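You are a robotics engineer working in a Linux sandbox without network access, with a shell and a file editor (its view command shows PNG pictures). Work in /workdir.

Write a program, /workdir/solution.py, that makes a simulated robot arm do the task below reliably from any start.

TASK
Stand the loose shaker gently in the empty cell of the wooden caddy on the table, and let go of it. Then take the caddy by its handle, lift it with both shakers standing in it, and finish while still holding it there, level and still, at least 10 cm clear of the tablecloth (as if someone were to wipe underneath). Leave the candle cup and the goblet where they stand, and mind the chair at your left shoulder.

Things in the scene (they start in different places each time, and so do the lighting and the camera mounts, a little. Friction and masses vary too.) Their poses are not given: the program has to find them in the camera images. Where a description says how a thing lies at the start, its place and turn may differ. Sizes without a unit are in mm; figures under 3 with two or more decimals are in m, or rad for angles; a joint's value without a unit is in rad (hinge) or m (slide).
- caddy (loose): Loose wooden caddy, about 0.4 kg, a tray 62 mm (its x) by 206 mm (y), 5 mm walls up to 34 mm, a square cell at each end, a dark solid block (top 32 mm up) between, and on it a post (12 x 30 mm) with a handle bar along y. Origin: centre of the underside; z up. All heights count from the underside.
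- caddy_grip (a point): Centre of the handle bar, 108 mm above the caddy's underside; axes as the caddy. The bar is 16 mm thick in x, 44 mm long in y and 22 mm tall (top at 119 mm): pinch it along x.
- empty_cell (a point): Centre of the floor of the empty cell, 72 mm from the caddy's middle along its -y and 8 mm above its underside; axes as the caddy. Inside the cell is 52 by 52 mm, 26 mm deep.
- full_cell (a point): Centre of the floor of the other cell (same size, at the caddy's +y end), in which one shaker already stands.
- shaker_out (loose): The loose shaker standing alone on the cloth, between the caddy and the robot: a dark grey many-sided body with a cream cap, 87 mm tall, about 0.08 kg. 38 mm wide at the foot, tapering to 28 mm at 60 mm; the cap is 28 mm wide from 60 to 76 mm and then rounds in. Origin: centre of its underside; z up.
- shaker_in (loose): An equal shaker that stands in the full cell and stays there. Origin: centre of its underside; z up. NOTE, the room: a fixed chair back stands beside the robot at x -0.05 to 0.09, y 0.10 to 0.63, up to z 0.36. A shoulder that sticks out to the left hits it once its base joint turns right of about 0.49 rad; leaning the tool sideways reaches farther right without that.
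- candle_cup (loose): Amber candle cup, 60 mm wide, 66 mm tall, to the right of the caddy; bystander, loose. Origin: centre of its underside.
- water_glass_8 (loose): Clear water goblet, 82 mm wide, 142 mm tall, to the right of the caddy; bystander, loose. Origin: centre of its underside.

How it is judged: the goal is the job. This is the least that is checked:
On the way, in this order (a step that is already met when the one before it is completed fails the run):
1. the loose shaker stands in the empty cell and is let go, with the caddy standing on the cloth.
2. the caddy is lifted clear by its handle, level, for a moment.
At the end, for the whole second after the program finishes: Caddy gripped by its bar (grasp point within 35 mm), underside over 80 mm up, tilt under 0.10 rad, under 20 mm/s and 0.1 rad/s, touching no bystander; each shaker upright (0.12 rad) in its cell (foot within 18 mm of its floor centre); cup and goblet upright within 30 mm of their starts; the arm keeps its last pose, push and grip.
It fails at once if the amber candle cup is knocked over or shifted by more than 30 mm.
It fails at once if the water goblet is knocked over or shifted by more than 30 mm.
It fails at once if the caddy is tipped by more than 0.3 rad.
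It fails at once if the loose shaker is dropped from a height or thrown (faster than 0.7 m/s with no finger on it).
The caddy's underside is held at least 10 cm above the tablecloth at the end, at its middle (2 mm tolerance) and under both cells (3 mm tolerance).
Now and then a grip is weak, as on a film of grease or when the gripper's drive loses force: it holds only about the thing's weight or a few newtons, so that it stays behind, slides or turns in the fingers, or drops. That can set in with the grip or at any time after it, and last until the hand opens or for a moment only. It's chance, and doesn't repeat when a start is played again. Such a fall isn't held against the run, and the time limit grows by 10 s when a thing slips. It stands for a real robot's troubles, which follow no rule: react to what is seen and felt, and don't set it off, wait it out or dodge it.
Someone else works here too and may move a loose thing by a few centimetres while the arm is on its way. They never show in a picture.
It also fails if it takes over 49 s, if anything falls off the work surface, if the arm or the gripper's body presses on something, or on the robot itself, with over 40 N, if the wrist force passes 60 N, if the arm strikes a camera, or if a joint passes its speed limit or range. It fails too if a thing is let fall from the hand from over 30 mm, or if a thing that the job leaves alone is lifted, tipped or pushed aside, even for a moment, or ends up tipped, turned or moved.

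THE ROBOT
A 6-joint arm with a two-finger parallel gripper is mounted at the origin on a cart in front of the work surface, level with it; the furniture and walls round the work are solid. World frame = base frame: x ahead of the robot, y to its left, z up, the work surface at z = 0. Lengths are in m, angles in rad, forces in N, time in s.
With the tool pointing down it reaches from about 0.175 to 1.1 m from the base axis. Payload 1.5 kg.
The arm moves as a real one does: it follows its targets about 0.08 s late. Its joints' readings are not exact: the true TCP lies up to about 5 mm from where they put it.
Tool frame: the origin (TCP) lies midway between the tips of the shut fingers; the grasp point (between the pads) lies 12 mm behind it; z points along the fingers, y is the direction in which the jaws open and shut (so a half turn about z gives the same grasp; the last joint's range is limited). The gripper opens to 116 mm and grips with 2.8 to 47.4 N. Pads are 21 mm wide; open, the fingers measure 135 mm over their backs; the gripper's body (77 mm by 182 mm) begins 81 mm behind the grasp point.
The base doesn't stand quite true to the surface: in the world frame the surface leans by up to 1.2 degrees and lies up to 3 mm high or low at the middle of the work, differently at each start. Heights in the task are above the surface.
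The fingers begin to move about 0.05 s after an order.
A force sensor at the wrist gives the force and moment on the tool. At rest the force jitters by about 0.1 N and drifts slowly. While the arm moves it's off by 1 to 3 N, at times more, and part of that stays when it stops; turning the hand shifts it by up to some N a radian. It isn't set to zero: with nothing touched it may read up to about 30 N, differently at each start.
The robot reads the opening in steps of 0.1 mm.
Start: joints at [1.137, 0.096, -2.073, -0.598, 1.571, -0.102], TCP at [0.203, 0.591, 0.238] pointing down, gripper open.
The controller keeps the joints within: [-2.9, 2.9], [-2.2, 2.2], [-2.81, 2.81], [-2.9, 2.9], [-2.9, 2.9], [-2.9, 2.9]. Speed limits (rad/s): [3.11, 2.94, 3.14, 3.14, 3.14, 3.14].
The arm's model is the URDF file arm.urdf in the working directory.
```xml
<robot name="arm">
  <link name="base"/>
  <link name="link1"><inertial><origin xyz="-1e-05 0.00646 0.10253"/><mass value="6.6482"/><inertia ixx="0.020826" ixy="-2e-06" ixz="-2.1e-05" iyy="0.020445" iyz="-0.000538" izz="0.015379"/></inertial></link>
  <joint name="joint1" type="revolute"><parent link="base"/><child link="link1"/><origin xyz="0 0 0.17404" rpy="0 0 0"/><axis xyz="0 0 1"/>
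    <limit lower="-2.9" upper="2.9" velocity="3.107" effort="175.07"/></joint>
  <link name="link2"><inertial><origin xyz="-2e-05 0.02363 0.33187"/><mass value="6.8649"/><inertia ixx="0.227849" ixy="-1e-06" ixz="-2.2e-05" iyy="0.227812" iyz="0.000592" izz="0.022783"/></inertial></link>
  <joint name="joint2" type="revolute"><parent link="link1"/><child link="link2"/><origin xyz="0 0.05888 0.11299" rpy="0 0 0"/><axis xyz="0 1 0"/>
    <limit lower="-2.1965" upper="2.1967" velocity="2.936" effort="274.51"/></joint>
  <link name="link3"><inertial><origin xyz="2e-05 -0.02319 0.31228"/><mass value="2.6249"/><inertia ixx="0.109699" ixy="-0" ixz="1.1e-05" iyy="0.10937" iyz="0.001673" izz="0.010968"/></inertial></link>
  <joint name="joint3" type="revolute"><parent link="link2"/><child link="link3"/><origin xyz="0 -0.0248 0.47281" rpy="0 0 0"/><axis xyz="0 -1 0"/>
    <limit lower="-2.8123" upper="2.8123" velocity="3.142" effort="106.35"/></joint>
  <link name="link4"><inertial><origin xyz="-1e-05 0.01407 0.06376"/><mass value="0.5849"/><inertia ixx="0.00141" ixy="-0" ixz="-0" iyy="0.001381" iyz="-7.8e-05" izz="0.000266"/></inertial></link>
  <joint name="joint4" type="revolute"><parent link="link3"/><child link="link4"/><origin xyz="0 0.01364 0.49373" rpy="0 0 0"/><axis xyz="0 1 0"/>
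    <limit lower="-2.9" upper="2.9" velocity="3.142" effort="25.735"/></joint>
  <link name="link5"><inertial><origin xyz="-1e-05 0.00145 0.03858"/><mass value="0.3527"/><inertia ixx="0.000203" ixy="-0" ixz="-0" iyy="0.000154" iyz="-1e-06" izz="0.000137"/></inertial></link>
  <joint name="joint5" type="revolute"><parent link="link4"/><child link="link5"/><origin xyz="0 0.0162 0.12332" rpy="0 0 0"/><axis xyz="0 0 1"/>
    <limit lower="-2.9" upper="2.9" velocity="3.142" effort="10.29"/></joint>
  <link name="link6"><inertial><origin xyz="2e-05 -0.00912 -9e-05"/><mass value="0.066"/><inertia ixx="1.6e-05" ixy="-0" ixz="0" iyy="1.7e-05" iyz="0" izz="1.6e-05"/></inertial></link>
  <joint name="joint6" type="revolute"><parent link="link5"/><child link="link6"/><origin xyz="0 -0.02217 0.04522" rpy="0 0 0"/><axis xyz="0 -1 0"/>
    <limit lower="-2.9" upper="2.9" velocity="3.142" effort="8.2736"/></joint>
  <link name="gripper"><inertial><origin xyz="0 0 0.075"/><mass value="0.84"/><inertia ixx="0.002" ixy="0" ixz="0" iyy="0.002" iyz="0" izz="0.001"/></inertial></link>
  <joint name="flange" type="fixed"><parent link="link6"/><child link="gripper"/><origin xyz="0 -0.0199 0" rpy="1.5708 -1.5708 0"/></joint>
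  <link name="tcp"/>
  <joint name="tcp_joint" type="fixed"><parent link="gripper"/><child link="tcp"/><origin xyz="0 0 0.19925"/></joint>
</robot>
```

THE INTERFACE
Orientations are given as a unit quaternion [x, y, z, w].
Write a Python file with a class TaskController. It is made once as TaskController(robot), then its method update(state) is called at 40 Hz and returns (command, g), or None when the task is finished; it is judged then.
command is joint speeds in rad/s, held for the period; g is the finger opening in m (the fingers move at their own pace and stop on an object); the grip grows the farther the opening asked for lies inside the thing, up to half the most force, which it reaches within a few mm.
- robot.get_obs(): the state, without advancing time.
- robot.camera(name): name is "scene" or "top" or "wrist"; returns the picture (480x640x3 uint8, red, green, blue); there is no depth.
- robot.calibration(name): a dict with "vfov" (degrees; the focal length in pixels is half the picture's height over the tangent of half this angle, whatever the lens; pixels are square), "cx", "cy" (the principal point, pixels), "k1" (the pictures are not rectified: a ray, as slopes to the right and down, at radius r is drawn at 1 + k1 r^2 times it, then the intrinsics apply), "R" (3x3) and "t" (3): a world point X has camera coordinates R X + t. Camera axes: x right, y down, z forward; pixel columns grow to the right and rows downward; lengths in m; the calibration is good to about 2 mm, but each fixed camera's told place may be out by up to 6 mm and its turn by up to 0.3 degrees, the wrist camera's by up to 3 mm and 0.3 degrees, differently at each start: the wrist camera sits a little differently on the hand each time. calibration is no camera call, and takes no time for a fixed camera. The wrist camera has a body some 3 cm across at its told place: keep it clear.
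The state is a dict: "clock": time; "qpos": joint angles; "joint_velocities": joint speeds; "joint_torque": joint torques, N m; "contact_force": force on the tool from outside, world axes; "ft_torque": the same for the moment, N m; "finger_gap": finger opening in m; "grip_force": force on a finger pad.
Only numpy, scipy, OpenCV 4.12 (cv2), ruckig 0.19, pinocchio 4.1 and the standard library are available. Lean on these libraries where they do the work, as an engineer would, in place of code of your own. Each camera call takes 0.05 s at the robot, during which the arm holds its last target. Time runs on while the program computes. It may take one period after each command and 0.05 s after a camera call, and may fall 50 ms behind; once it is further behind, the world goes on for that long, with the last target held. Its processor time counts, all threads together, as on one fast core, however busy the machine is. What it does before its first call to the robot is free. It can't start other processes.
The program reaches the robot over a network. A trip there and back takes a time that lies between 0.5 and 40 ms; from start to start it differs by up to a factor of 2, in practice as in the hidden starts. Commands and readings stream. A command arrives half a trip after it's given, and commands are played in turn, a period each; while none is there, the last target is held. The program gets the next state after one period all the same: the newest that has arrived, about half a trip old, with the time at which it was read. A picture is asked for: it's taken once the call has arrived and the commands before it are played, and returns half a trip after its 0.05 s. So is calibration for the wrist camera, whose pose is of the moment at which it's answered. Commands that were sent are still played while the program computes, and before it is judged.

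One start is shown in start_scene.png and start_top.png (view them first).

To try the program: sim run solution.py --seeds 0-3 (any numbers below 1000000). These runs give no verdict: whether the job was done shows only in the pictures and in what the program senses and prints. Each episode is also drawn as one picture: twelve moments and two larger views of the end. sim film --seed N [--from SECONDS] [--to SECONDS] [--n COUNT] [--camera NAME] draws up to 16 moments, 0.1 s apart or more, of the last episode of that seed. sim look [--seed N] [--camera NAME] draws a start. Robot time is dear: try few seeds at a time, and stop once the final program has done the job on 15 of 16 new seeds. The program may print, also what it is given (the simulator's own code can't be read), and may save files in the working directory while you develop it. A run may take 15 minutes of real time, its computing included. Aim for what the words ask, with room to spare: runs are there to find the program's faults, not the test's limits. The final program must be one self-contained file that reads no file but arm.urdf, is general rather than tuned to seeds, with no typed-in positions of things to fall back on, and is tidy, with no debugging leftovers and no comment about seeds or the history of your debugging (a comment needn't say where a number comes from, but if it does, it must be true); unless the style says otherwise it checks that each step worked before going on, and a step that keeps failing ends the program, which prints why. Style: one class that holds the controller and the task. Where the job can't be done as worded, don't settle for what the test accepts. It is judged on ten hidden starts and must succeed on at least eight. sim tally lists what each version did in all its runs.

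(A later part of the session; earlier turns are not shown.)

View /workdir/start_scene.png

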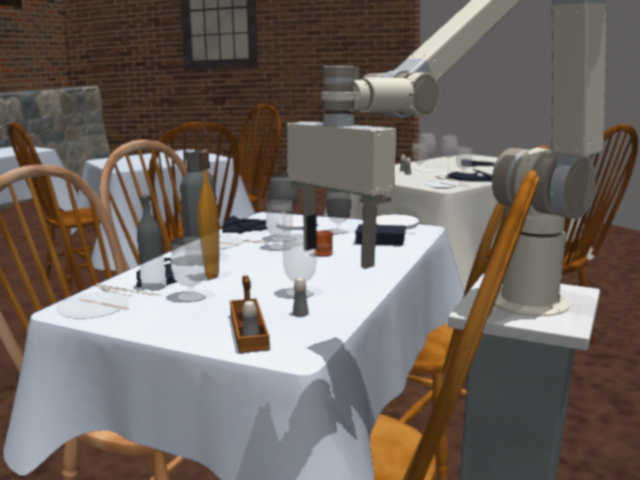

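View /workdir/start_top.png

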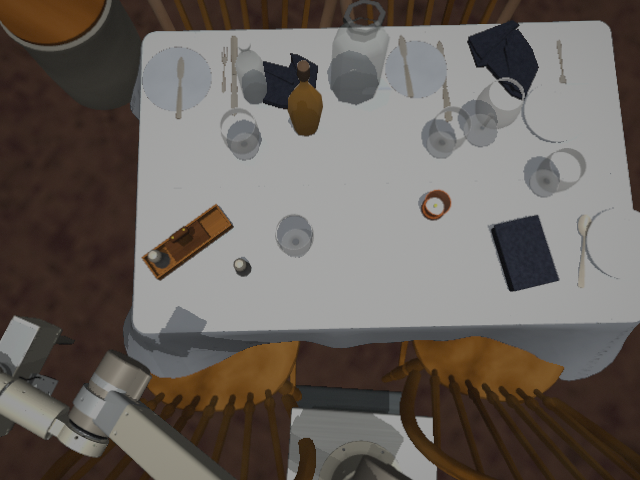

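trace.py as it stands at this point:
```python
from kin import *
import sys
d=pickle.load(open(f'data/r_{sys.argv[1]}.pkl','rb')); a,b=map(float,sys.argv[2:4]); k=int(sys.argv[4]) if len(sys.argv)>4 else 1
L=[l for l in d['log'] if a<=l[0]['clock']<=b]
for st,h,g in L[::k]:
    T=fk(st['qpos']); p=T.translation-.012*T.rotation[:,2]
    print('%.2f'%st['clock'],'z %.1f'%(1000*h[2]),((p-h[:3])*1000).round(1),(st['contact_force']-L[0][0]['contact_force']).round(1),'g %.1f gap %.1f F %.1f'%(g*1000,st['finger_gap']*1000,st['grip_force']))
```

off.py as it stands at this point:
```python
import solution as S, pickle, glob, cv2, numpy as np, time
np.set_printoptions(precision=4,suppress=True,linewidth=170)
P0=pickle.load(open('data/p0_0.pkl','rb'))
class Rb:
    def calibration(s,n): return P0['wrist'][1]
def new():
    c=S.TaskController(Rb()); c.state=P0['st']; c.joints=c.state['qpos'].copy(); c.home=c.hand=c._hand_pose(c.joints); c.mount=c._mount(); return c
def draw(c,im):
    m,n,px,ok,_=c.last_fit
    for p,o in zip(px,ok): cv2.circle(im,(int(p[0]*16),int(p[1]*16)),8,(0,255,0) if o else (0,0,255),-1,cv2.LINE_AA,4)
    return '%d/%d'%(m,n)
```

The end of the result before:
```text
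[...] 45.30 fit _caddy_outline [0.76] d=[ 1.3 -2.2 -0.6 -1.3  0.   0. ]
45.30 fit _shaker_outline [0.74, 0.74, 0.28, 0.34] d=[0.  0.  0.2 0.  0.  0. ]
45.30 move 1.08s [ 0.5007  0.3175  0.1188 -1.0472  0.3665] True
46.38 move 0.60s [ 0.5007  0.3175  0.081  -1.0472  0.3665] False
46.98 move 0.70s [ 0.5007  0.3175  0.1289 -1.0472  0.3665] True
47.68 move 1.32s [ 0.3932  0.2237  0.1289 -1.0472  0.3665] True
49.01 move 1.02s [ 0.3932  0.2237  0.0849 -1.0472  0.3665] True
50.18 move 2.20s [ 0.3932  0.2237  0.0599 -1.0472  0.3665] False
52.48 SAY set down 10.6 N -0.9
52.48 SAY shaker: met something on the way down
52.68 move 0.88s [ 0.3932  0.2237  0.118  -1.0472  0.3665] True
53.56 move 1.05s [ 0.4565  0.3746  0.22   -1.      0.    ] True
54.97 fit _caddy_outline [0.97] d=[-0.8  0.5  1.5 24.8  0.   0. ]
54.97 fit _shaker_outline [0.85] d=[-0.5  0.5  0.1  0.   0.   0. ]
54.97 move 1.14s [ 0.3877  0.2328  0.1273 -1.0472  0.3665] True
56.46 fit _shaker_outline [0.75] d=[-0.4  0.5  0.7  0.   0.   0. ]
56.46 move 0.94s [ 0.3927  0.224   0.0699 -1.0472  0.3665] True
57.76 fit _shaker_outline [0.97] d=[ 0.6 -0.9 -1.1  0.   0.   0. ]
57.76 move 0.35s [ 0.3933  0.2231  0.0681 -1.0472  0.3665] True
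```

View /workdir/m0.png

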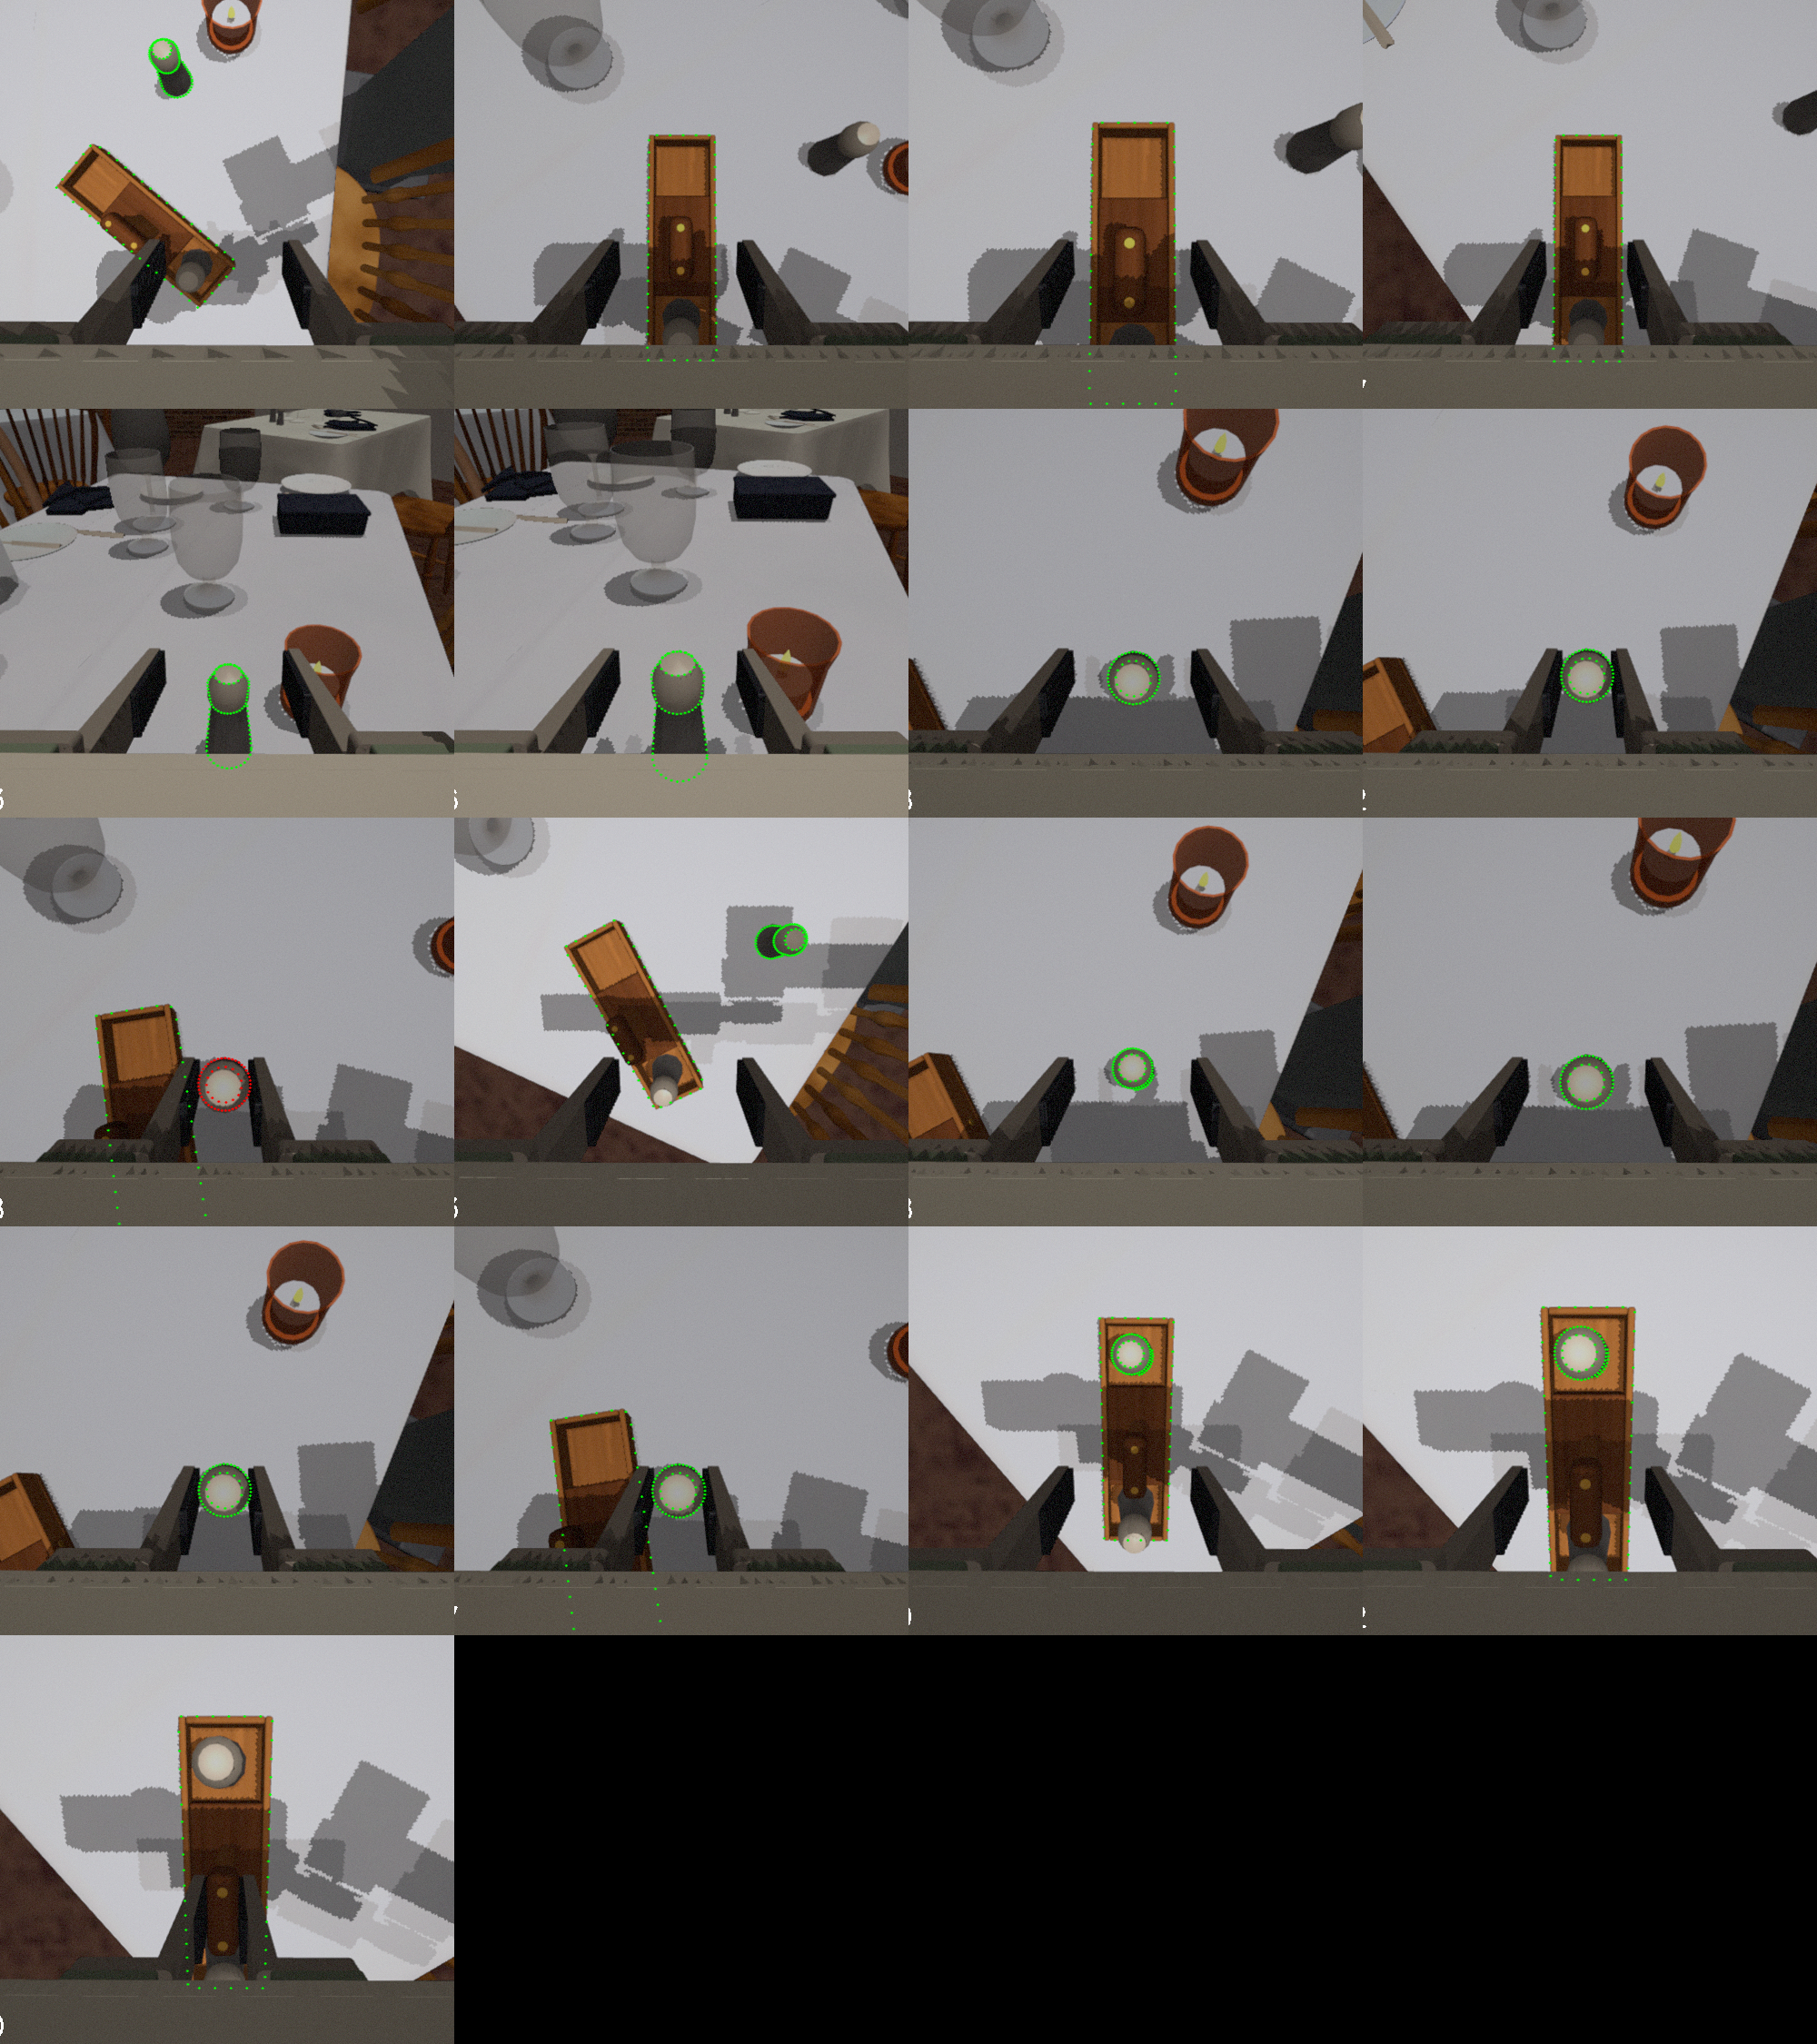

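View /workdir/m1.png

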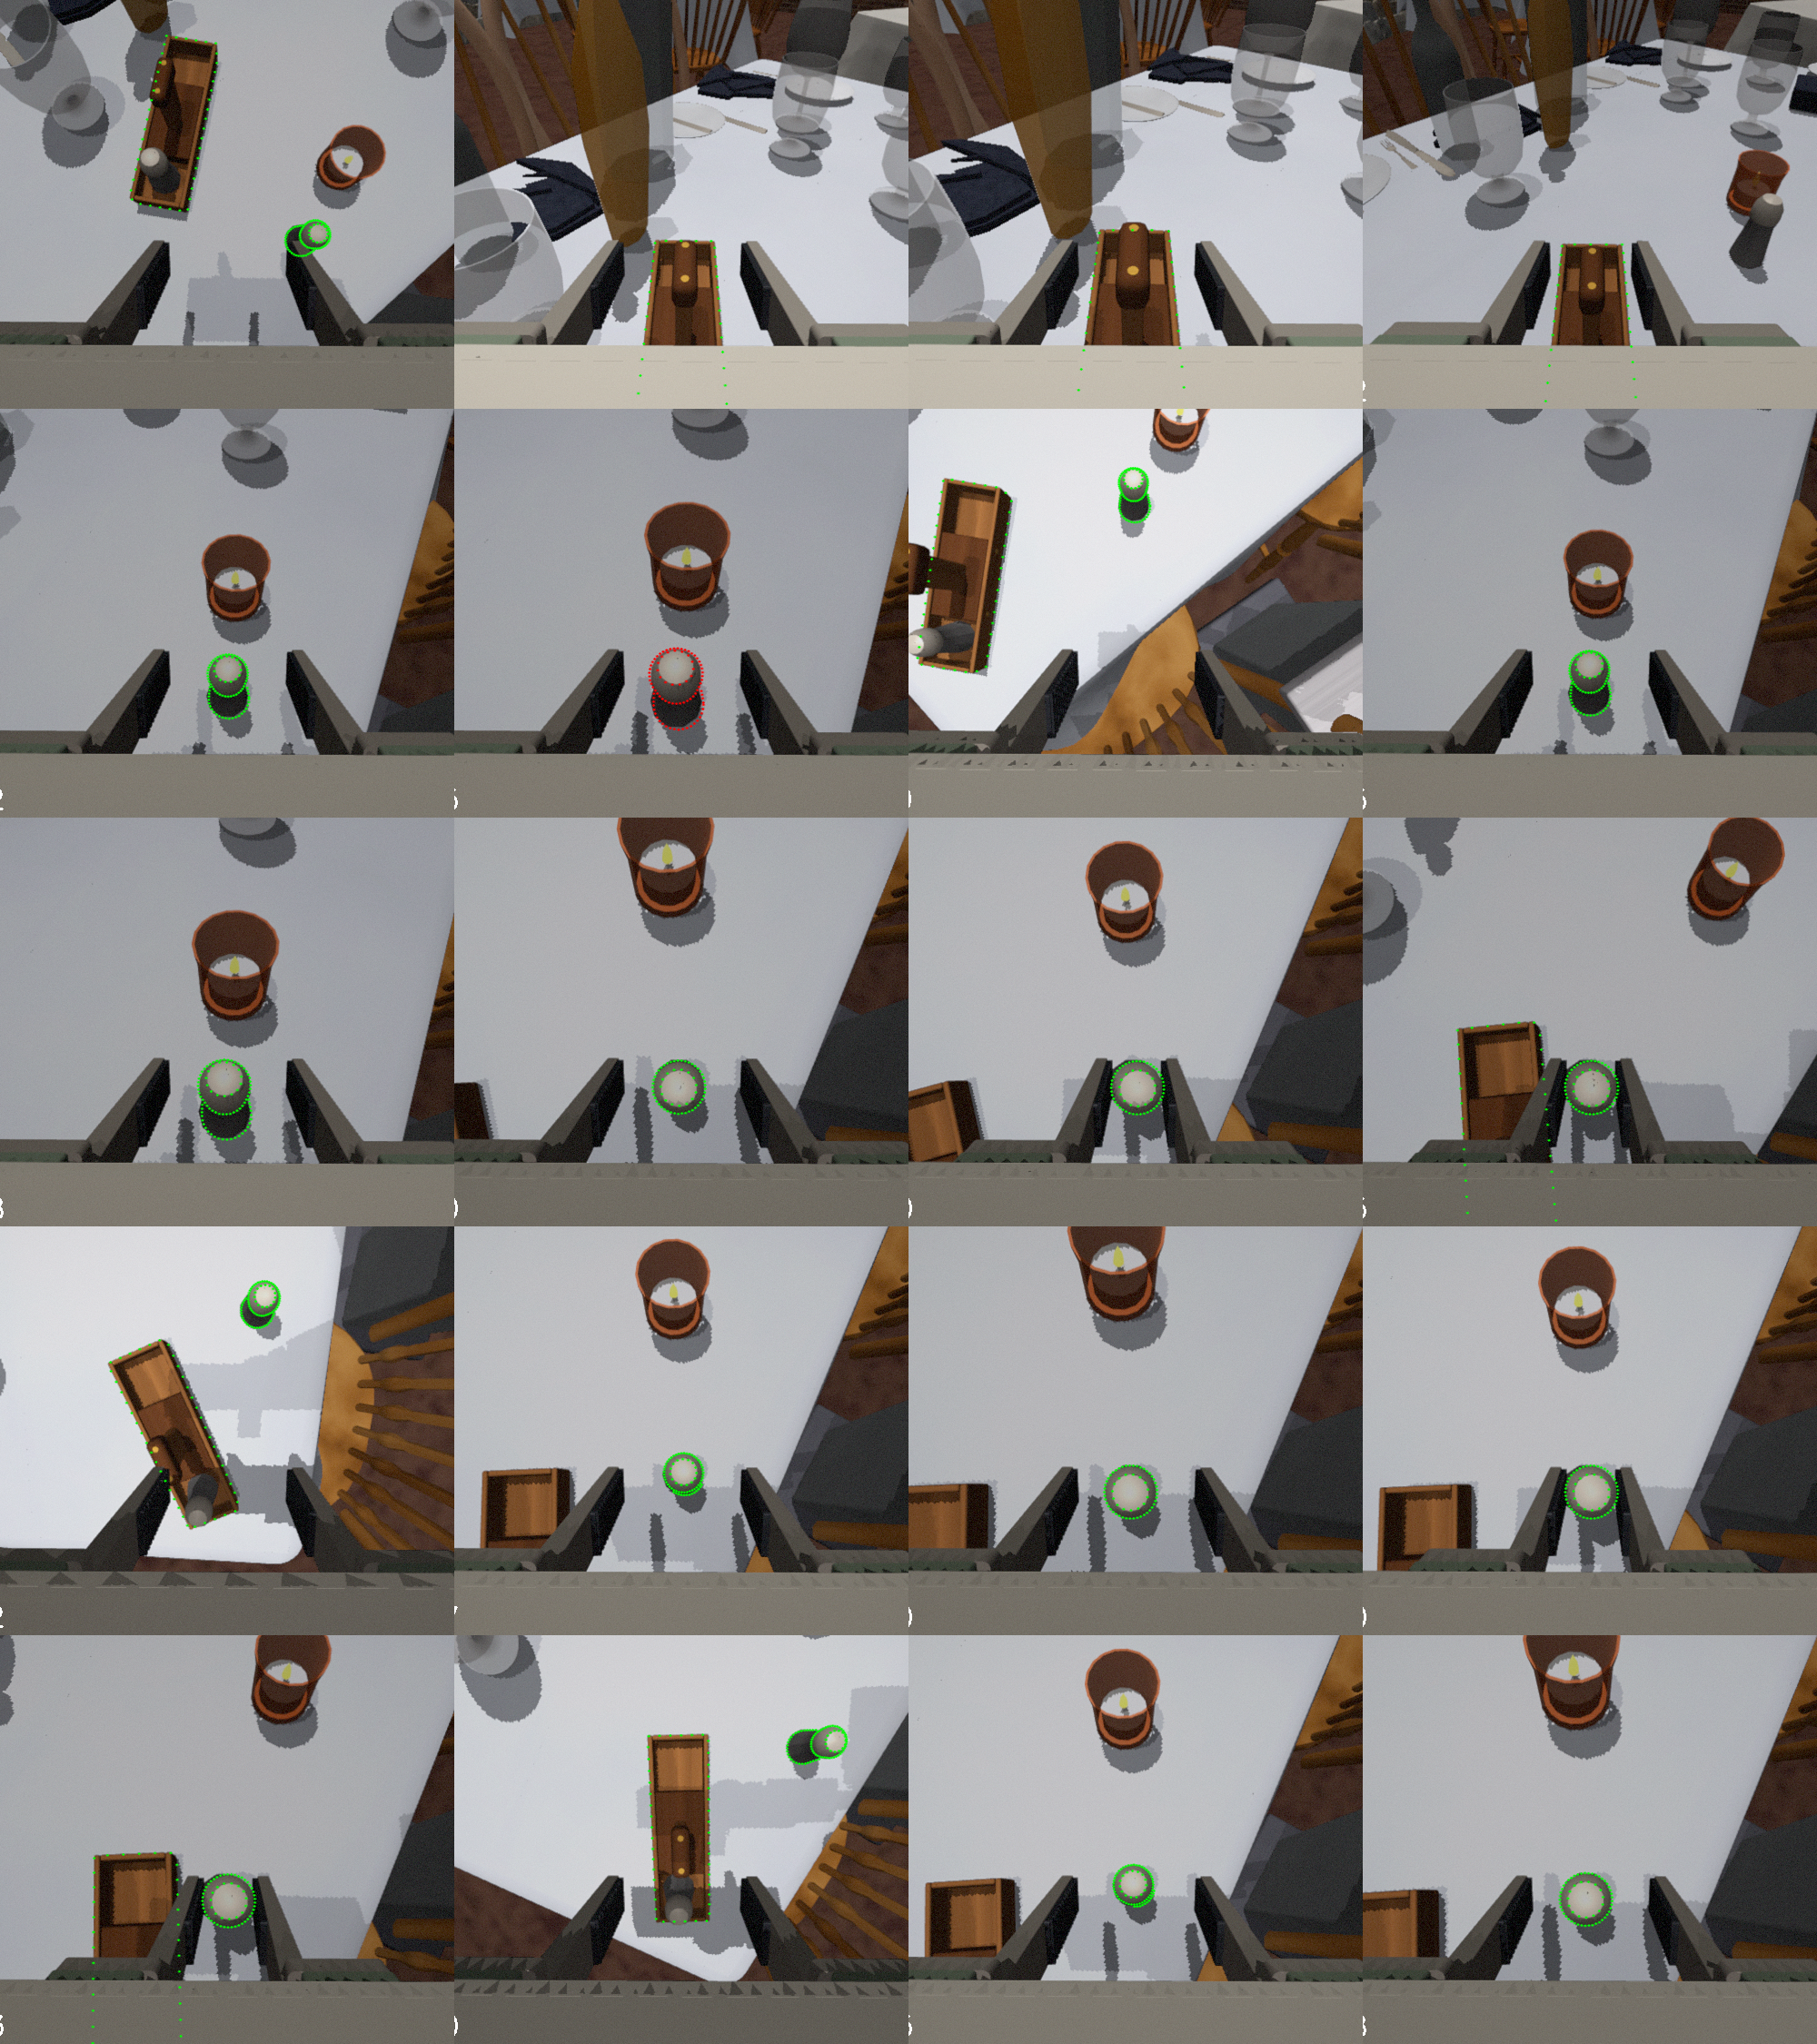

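```bash
cd /workdir; python3 trace.py 49725 30.5 31.9 2; echo; python3 trace.py 49725 46.3 47.3 2; echo;  python3 trace.py 49725 26.0 27.2 2; sim film --seed 31 --from 45.4 --to 47.2 --n 6 --camera wrist; cat > zoom.py <<'E'
from off import *
import sys
c=new(); tiles=[]
for spec in sys.argv[1:]:
    t,ts=spec.split(':'); d=pickle.load(open(f'data/r_{t}.pkl','rb'))
    for tt in ts.split(','):
        f=min((f for f in d['fits'] if 'shaker' in f['kind']),key=lambda f:abs(f['t']-float(tt)))
        v=c._view(f['im'],f['cal']); v.hidden=np.unpackbits(f['hidden']).reshape(480,640); c.last_fit=None
        r=c._fit(v,getattr(c,f['kind']),f['guess'],*f['a'],**f['k'])
        m,n,px,good,pose=c.last_fit; o=np.clip(px.mean(0).astype(int)-50,0,[540,380]); s=5
        print(t,tt,r is not None,m,n,((pose-f['guess'])*1000).round(1))
        T=cv2.resize(np.clip(f['im'][o[1]:o[1]+100,o[0]:o[0]+100,::-1]*1.4,0,255).astype(np.uint8),None,fx=s,fy=s,interpolation=cv2.INTER_CUBIC)
        for p,g in zip(px,good): cv2.circle(T,tuple(((p+.5-o)*s).astype(int)),1,(0,255,0) if g else (0,0,255),-1)
        tiles.append(T)
while len(tiles)%4: tiles.append(0*T)
cv2.imwrite('m.png',np.vstack([np.hstack(tiles[k:k+4]) for k in range(0,len(tiles),4)]))
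E
python3 zoom.py 24870:20.8,23.2,24.8,35.07,37.14,38.7 49725:15.5,20.8,26,28,29.5,45.3
```

View /workdir/m.png

```text
30.52 z 119.6 [0.6 1.4 0.9] [0. 0. 0.] g 19.7 gap 27.4 F 23.7
30.57 z 119.4 [0.6 1.1 1. ] [-0.4 -0.  -0.1] g 19.7 gap 27.4 F 23.7
30.62 z 118.6 [0.7 1.  1.8] [-0.2  0.1 -0.2] g 19.7 gap 27.4 F 23.7
30.67 z 116.8 [0.7 0.9 3.6] [ 0.   0.3 -0.3] g 19.7 gap 27.4 F 23.7
30.72 z 114.3 [0.7 0.8 5.7] [-0.1  0.2  0.2] g 19.7 gap 27.4 F 23.7
30.77 z 111.4 [0.4 0.5 7.1] [0.1 0.5 0.2] g 19.7 gap 27.4 F 23.7
30.82 z 108.4 [0.6 0.5 7.8] [0.1 0.8 0.6] g 19.7 gap 27.4 F 23.7
30.87 z 105.4 [1.1 0.9 8.2] [-0.3 -0.2 -0.1] g 19.7 gap 27.4 F 23.7
30.92 z 102.4 [1.4 1.  8. ] [-1.5  0.2  0.9] g 19.7 gap 27.4 F 23.7
30.97 z 99.4 [1.6 1.1 7.6] [-0.3  0.4  0.2] g 19.7 gap 27.4 F 23.7
31.02 z 96.4 [1.8 1.2 7.4] [-0.5 -0.9  0.3] g 19.7 gap 27.4 F 23.7
31.07 z 93.4 [2.  1.3 7.4] [-1.1 -0.7  0.5] g 19.7 gap 27.4 F 23.7
31.12 z 90.4 [2.2 1.4 7.6] [-0.1 -0.7  0.4] g 19.7 gap 27.4 F 23.7
31.17 z 87.4 [2.1 1.4 7.5] [ 0.6 -0.3 -0.2] g 19.7 gap 27.4 F 23.7
31.22 z 84.6 [1.9 1.2 7.1] [-0.2  0.5  0.8] g 19.7 gap 27.4 F 23.7
31.27 z 82.5 [1.6 1.  6.1] [ 0.1  0.2 -0.3] g 19.7 gap 27.4 F 23.7
31.32 z 81.4 [1.2 0.8 4.2] [-0.1 -0.2  0.1] g 19.7 gap 27.4 F 23.7
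31.37 z 80.9 [1.1 0.6 2.4] [-1.2 -0.4 13. ] g 19.7 gap 27.4 F 23.7
31.42 z 80.9 [2.  1.1 2.3] [-2.7 -1.  16.7] g 19.7 gap 27.4 F 23.7
31.47 z 81.2 [2.1 1.2 2. ] [-4.  -1.5 16.6] g 19.7 gap 27.4 F 23.7
31.52 z 82.1 [2.1 1.2 1.1] [-3.8 -1.4 16.9] g 19.7 gap 27.4 F 23.7
31.57 z 84.1 [ 2.1  1.3 -0.9] [-4.2 -1.3 16.9] g 19.7 gap 27.4 F 23.7
31.62 z 87.2 [ 2.1  1.2 -4. ] [-3.8 -1.2 15.8] g 19.7 gap 27.4 F 23.7
31.67 z 91.4 [ 1.9  1.2 -7.8] [-0.1  0.5  1.5] g 19.7 gap 27.4 F 23.7
31.72 z 95.9 [  1.    0.6 -11.4] [ 0.3  0.1 -1.1] g 19.7 gap 27.4 F 23.7
31.77 z 97.5 [  0.2   0.1 -10.1] [ 0.   0.3 -1.5] g 19.7 gap 27.4 F 23.7
31.82 z 97.5 [ 0.3  0.2 -5.4] [-0.3 -0.3  0.5] g 19.7 gap 27.4 F 23.7
31.87 z 97.5 [ 1.1  0.7 -1.1] [-0.2 -0.3 -0.1] g 19.7 gap 27.4 F 23.7

46.31 z 118.8 [-0.5  1.1  0.6] [0. 0. 0.] g 19.7 gap 27.5 F 23.7
46.36 z 118.8 [0.3 1.2 0.6] [-0.   0.3 -0.2] g 19.7 gap 27.5 F 23.7
46.41 z 118.7 [0.4 1.  0.7] [-0.2 -0.1 -0.1] g 19.7 gap 27.5 F 23.7
46.46 z 118.3 [0.5 0.9 1.1] [-0.2 -0.  -0.1] g 19.7 gap 27.5 F 23.7
46.51 z 117.0 [0.5 0.8 2.4] [-0.2  0.4 -0.2] g 19.7 gap 27.5 F 23.7
46.56 z 114.8 [0.6 0.8 4.5] [0.  0.4 0.4] g 19.7 gap 27.5 F 23.7
46.61 z 112.1 [0.4 0.6 6.3] [-0.4  0.7  0.4] g 19.7 gap 27.5 F 23.7
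46.66 z 109.1 [0.3 0.5 7.4] [-0.5  0.3 -0.2] g 19.7 gap 27.5 F 23.7
46.71 z 106.1 [1.  0.9 8.2] [-0.7  0.8  1. ] g 19.7 gap 27.5 F 23.7
46.76 z 103.1 [1.5 1.3 8.3] [-0.1  0.3 -0.2] g 19.7 gap 27.5 F 23.7
46.81 z 100.1 [1.8 1.4 8. ] [ 0.   0.6 -0.8] g 19.7 gap 27.5 F 23.7
46.86 z 97.1 [2.3 1.5 8.1] [-4.8 -0.4 10.1] g 19.7 gap 27.5 F 23.7
46.91 z 94.9 [4.3 1.8 9.1] [-7.3 -3.3 27.2] g 19.7 gap 27.5 F 23.7
46.96 z 94.7 [3.7 2.1 5.9] [-0.6 -0.3  0.1] g 19.7 gap 27.5 F 23.7
47.01 z 94.8 [2.5 1.3 2.2] [-0.7  0.5 -0.6] g 19.7 gap 27.5 F 23.7
47.06 z 95.3 [ 1.6  0.8 -0.2] [-0.9 -0.1 -0.9] g 19.7 gap 27.5 F 23.7
47.11 z 96.8 [ 1.3  0.7 -2. ] [-0.4  0.2  0.2] g 19.7 gap 27.5 F 23.7
47.16 z 99.3 [ 1.   0.5 -4.8] [-0.3 -0.1 -0. ] g 19.7 gap 27.5 F 23.7
47.21 z 102.9 [ 1.   0.5 -7.9] [-0.1 -0.4 -0.2] g 19.7 gap 27.5 F 23.7
47.26 z 107.4 [  1.1   0.6 -10.3] [ 0.  -0.3 -0.1] g 19.7 gap 27.5 F 23.7

26.01 z 69.9 [ 1.1 -0.1  0.4] [0. 0. 0.] g 36.0 gap 66.1 F 0.0
26.06 z 69.9 [ 1.1 -0.1  0.5] [ 0.  -0.1  0.2] g 36.0 gap 65.1 F 0.0
26.11 z 69.9 [ 1.  -0.1  0.5] [0.1 0.  0.2] g 36.0 gap 60.7 F 0.0
26.16 z 69.9 [ 1.  -0.1  0.5] [-0.1 -0.1  0.2] g 36.0 gap 54.9 F 0.0
26.21 z 69.9 [ 1.  -0.1  0.6] [ 0.2 -0.1  0.1] g 36.0 gap 48.6 F 0.0
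26.26 z 69.9 [ 1.  -0.2  0.5] [0.1 0.1 0.2] g 33.5 gap 42.2 F 0.0
26.31 z 69.9 [ 0.9 -0.2  0.5] [0.2 0.  0.1] g 31.0 gap 37.7 F 0.0
26.36 z 69.9 [ 0.9 -0.2  0.5] [0.  0.1 0.4] g 28.5 gap 34.4 F 0.0
26.41 z 69.9 [ 0.9 -0.2  0.6] [0.4 0.3 0.6] g 26.0 gap 31.7 F 0.1
26.46 z 69.9 [ 1.  -0.1  0.6] [0.5 0.2 0.6] g 23.5 gap 29.1 F 0.1
26.51 z 69.9 [ 1.  -0.1  0.6] [0.2 0.1 0.2] g 21.0 gap 27.4 F 23.7
26.56 z 69.9 [ 1.  -0.1  0.6] [0.1 0.2 0.2] g 19.7 gap 27.4 F 23.7
26.61 z 69.9 [ 1.  -0.1  0.6] [0.2 0.3 0.2] g 19.7 gap 27.4 F 23.7
26.66 z 69.9 [ 1.  -0.1  0.6] [0.2 0.  0.1] g 19.7 gap 27.4 F 23.7
26.71 z 69.9 [ 1.  -0.1  0.6] [0.2 0.1 0.1] g 19.7 gap 27.4 F 23.7
26.76 z 69.9 [ 1.  -0.1  0.6] [ 0.3  0.3 -0. ] g 19.7 gap 27.4 F 23.7
26.81 z 70.1 [0.9 0.1 0.4] [ 0.2 -0.2  0.3] g 19.7 gap 27.4 F 23.7
26.86 z 70.9 [ 0.8  0.2 -0.4] [-0.1 -0.2  0.3] g 19.7 gap 27.4 F 23.7
26.91 z 72.7 [ 0.8  0.4 -1.9] [-0.2  0.2 -0.6] g 19.7 gap 27.4 F 23.7
26.96 z 75.4 [ 1.2  0.8 -3.6] [ 0.1 -0.2 -1.3] g 19.7 gap 27.4 F 23.7
27.01 z 79.1 [ 1.5  1.  -5.5] [ 0.6  0.1 -1. ] g 19.7 gap 27.4 F 23.7
27.06 z 83.7 [ 1.   0.7 -7.8] [ 0.8 -0.1 -1.4] g 19.7 gap 27.4 F 23.7
27.11 z 88.6 [ 0.6  0.4 -9.4] [-0.3  0.8 -1. ] g 19.7 gap 27.4 F 23.7
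27.16 z 93.6 [ 0.4  0.3 -9.8] [ 0.3  0.4 -1. ] g 19.7 gap 27.4 F 23.7
picture: /workdir/pics/part_0_31.png
24870 20.8 True 67 120 [-0.7  0.7  0.3  0.   0.   0. ]
24870 23.2 True 35 64 [-0.9 -0.3 -2.5  0.   0.   0. ]
24870 24.8 False 23 68 [ 2.4  0.4 -4.5  0.   0.   0. ]
24870 35.07 True 99 120 [ 0.3 -0.9  2.2  0.   0.   0. ]
24870 37.14 True 39 66 [-0.6 -0.9 -3.1  0.   0.   0. ]
24870 38.7 True 38 64 [-0.2  0.3  2.3  0.   0.   0. ]
49725 15.5 False 41 160 [-6.3 10.6 -0.9  0.   0.   0. ]
49725 20.8 True 106 172 [0.  0.1 0.3 0.  0.  0. ]
49725 26 True 104 120 [-0.7  0.7  0.2  0.   0.   0. ]
49725 28 True 51 66 [-3.2 -0.9  0.   0.   0.   0. ]
49725 29.5 True 48 66 [0.1 0.1 0.7 0.  0.  0. ]
49725 45.3 True 49 66 [0.  0.  0.2 0.  0.  0. ]
```

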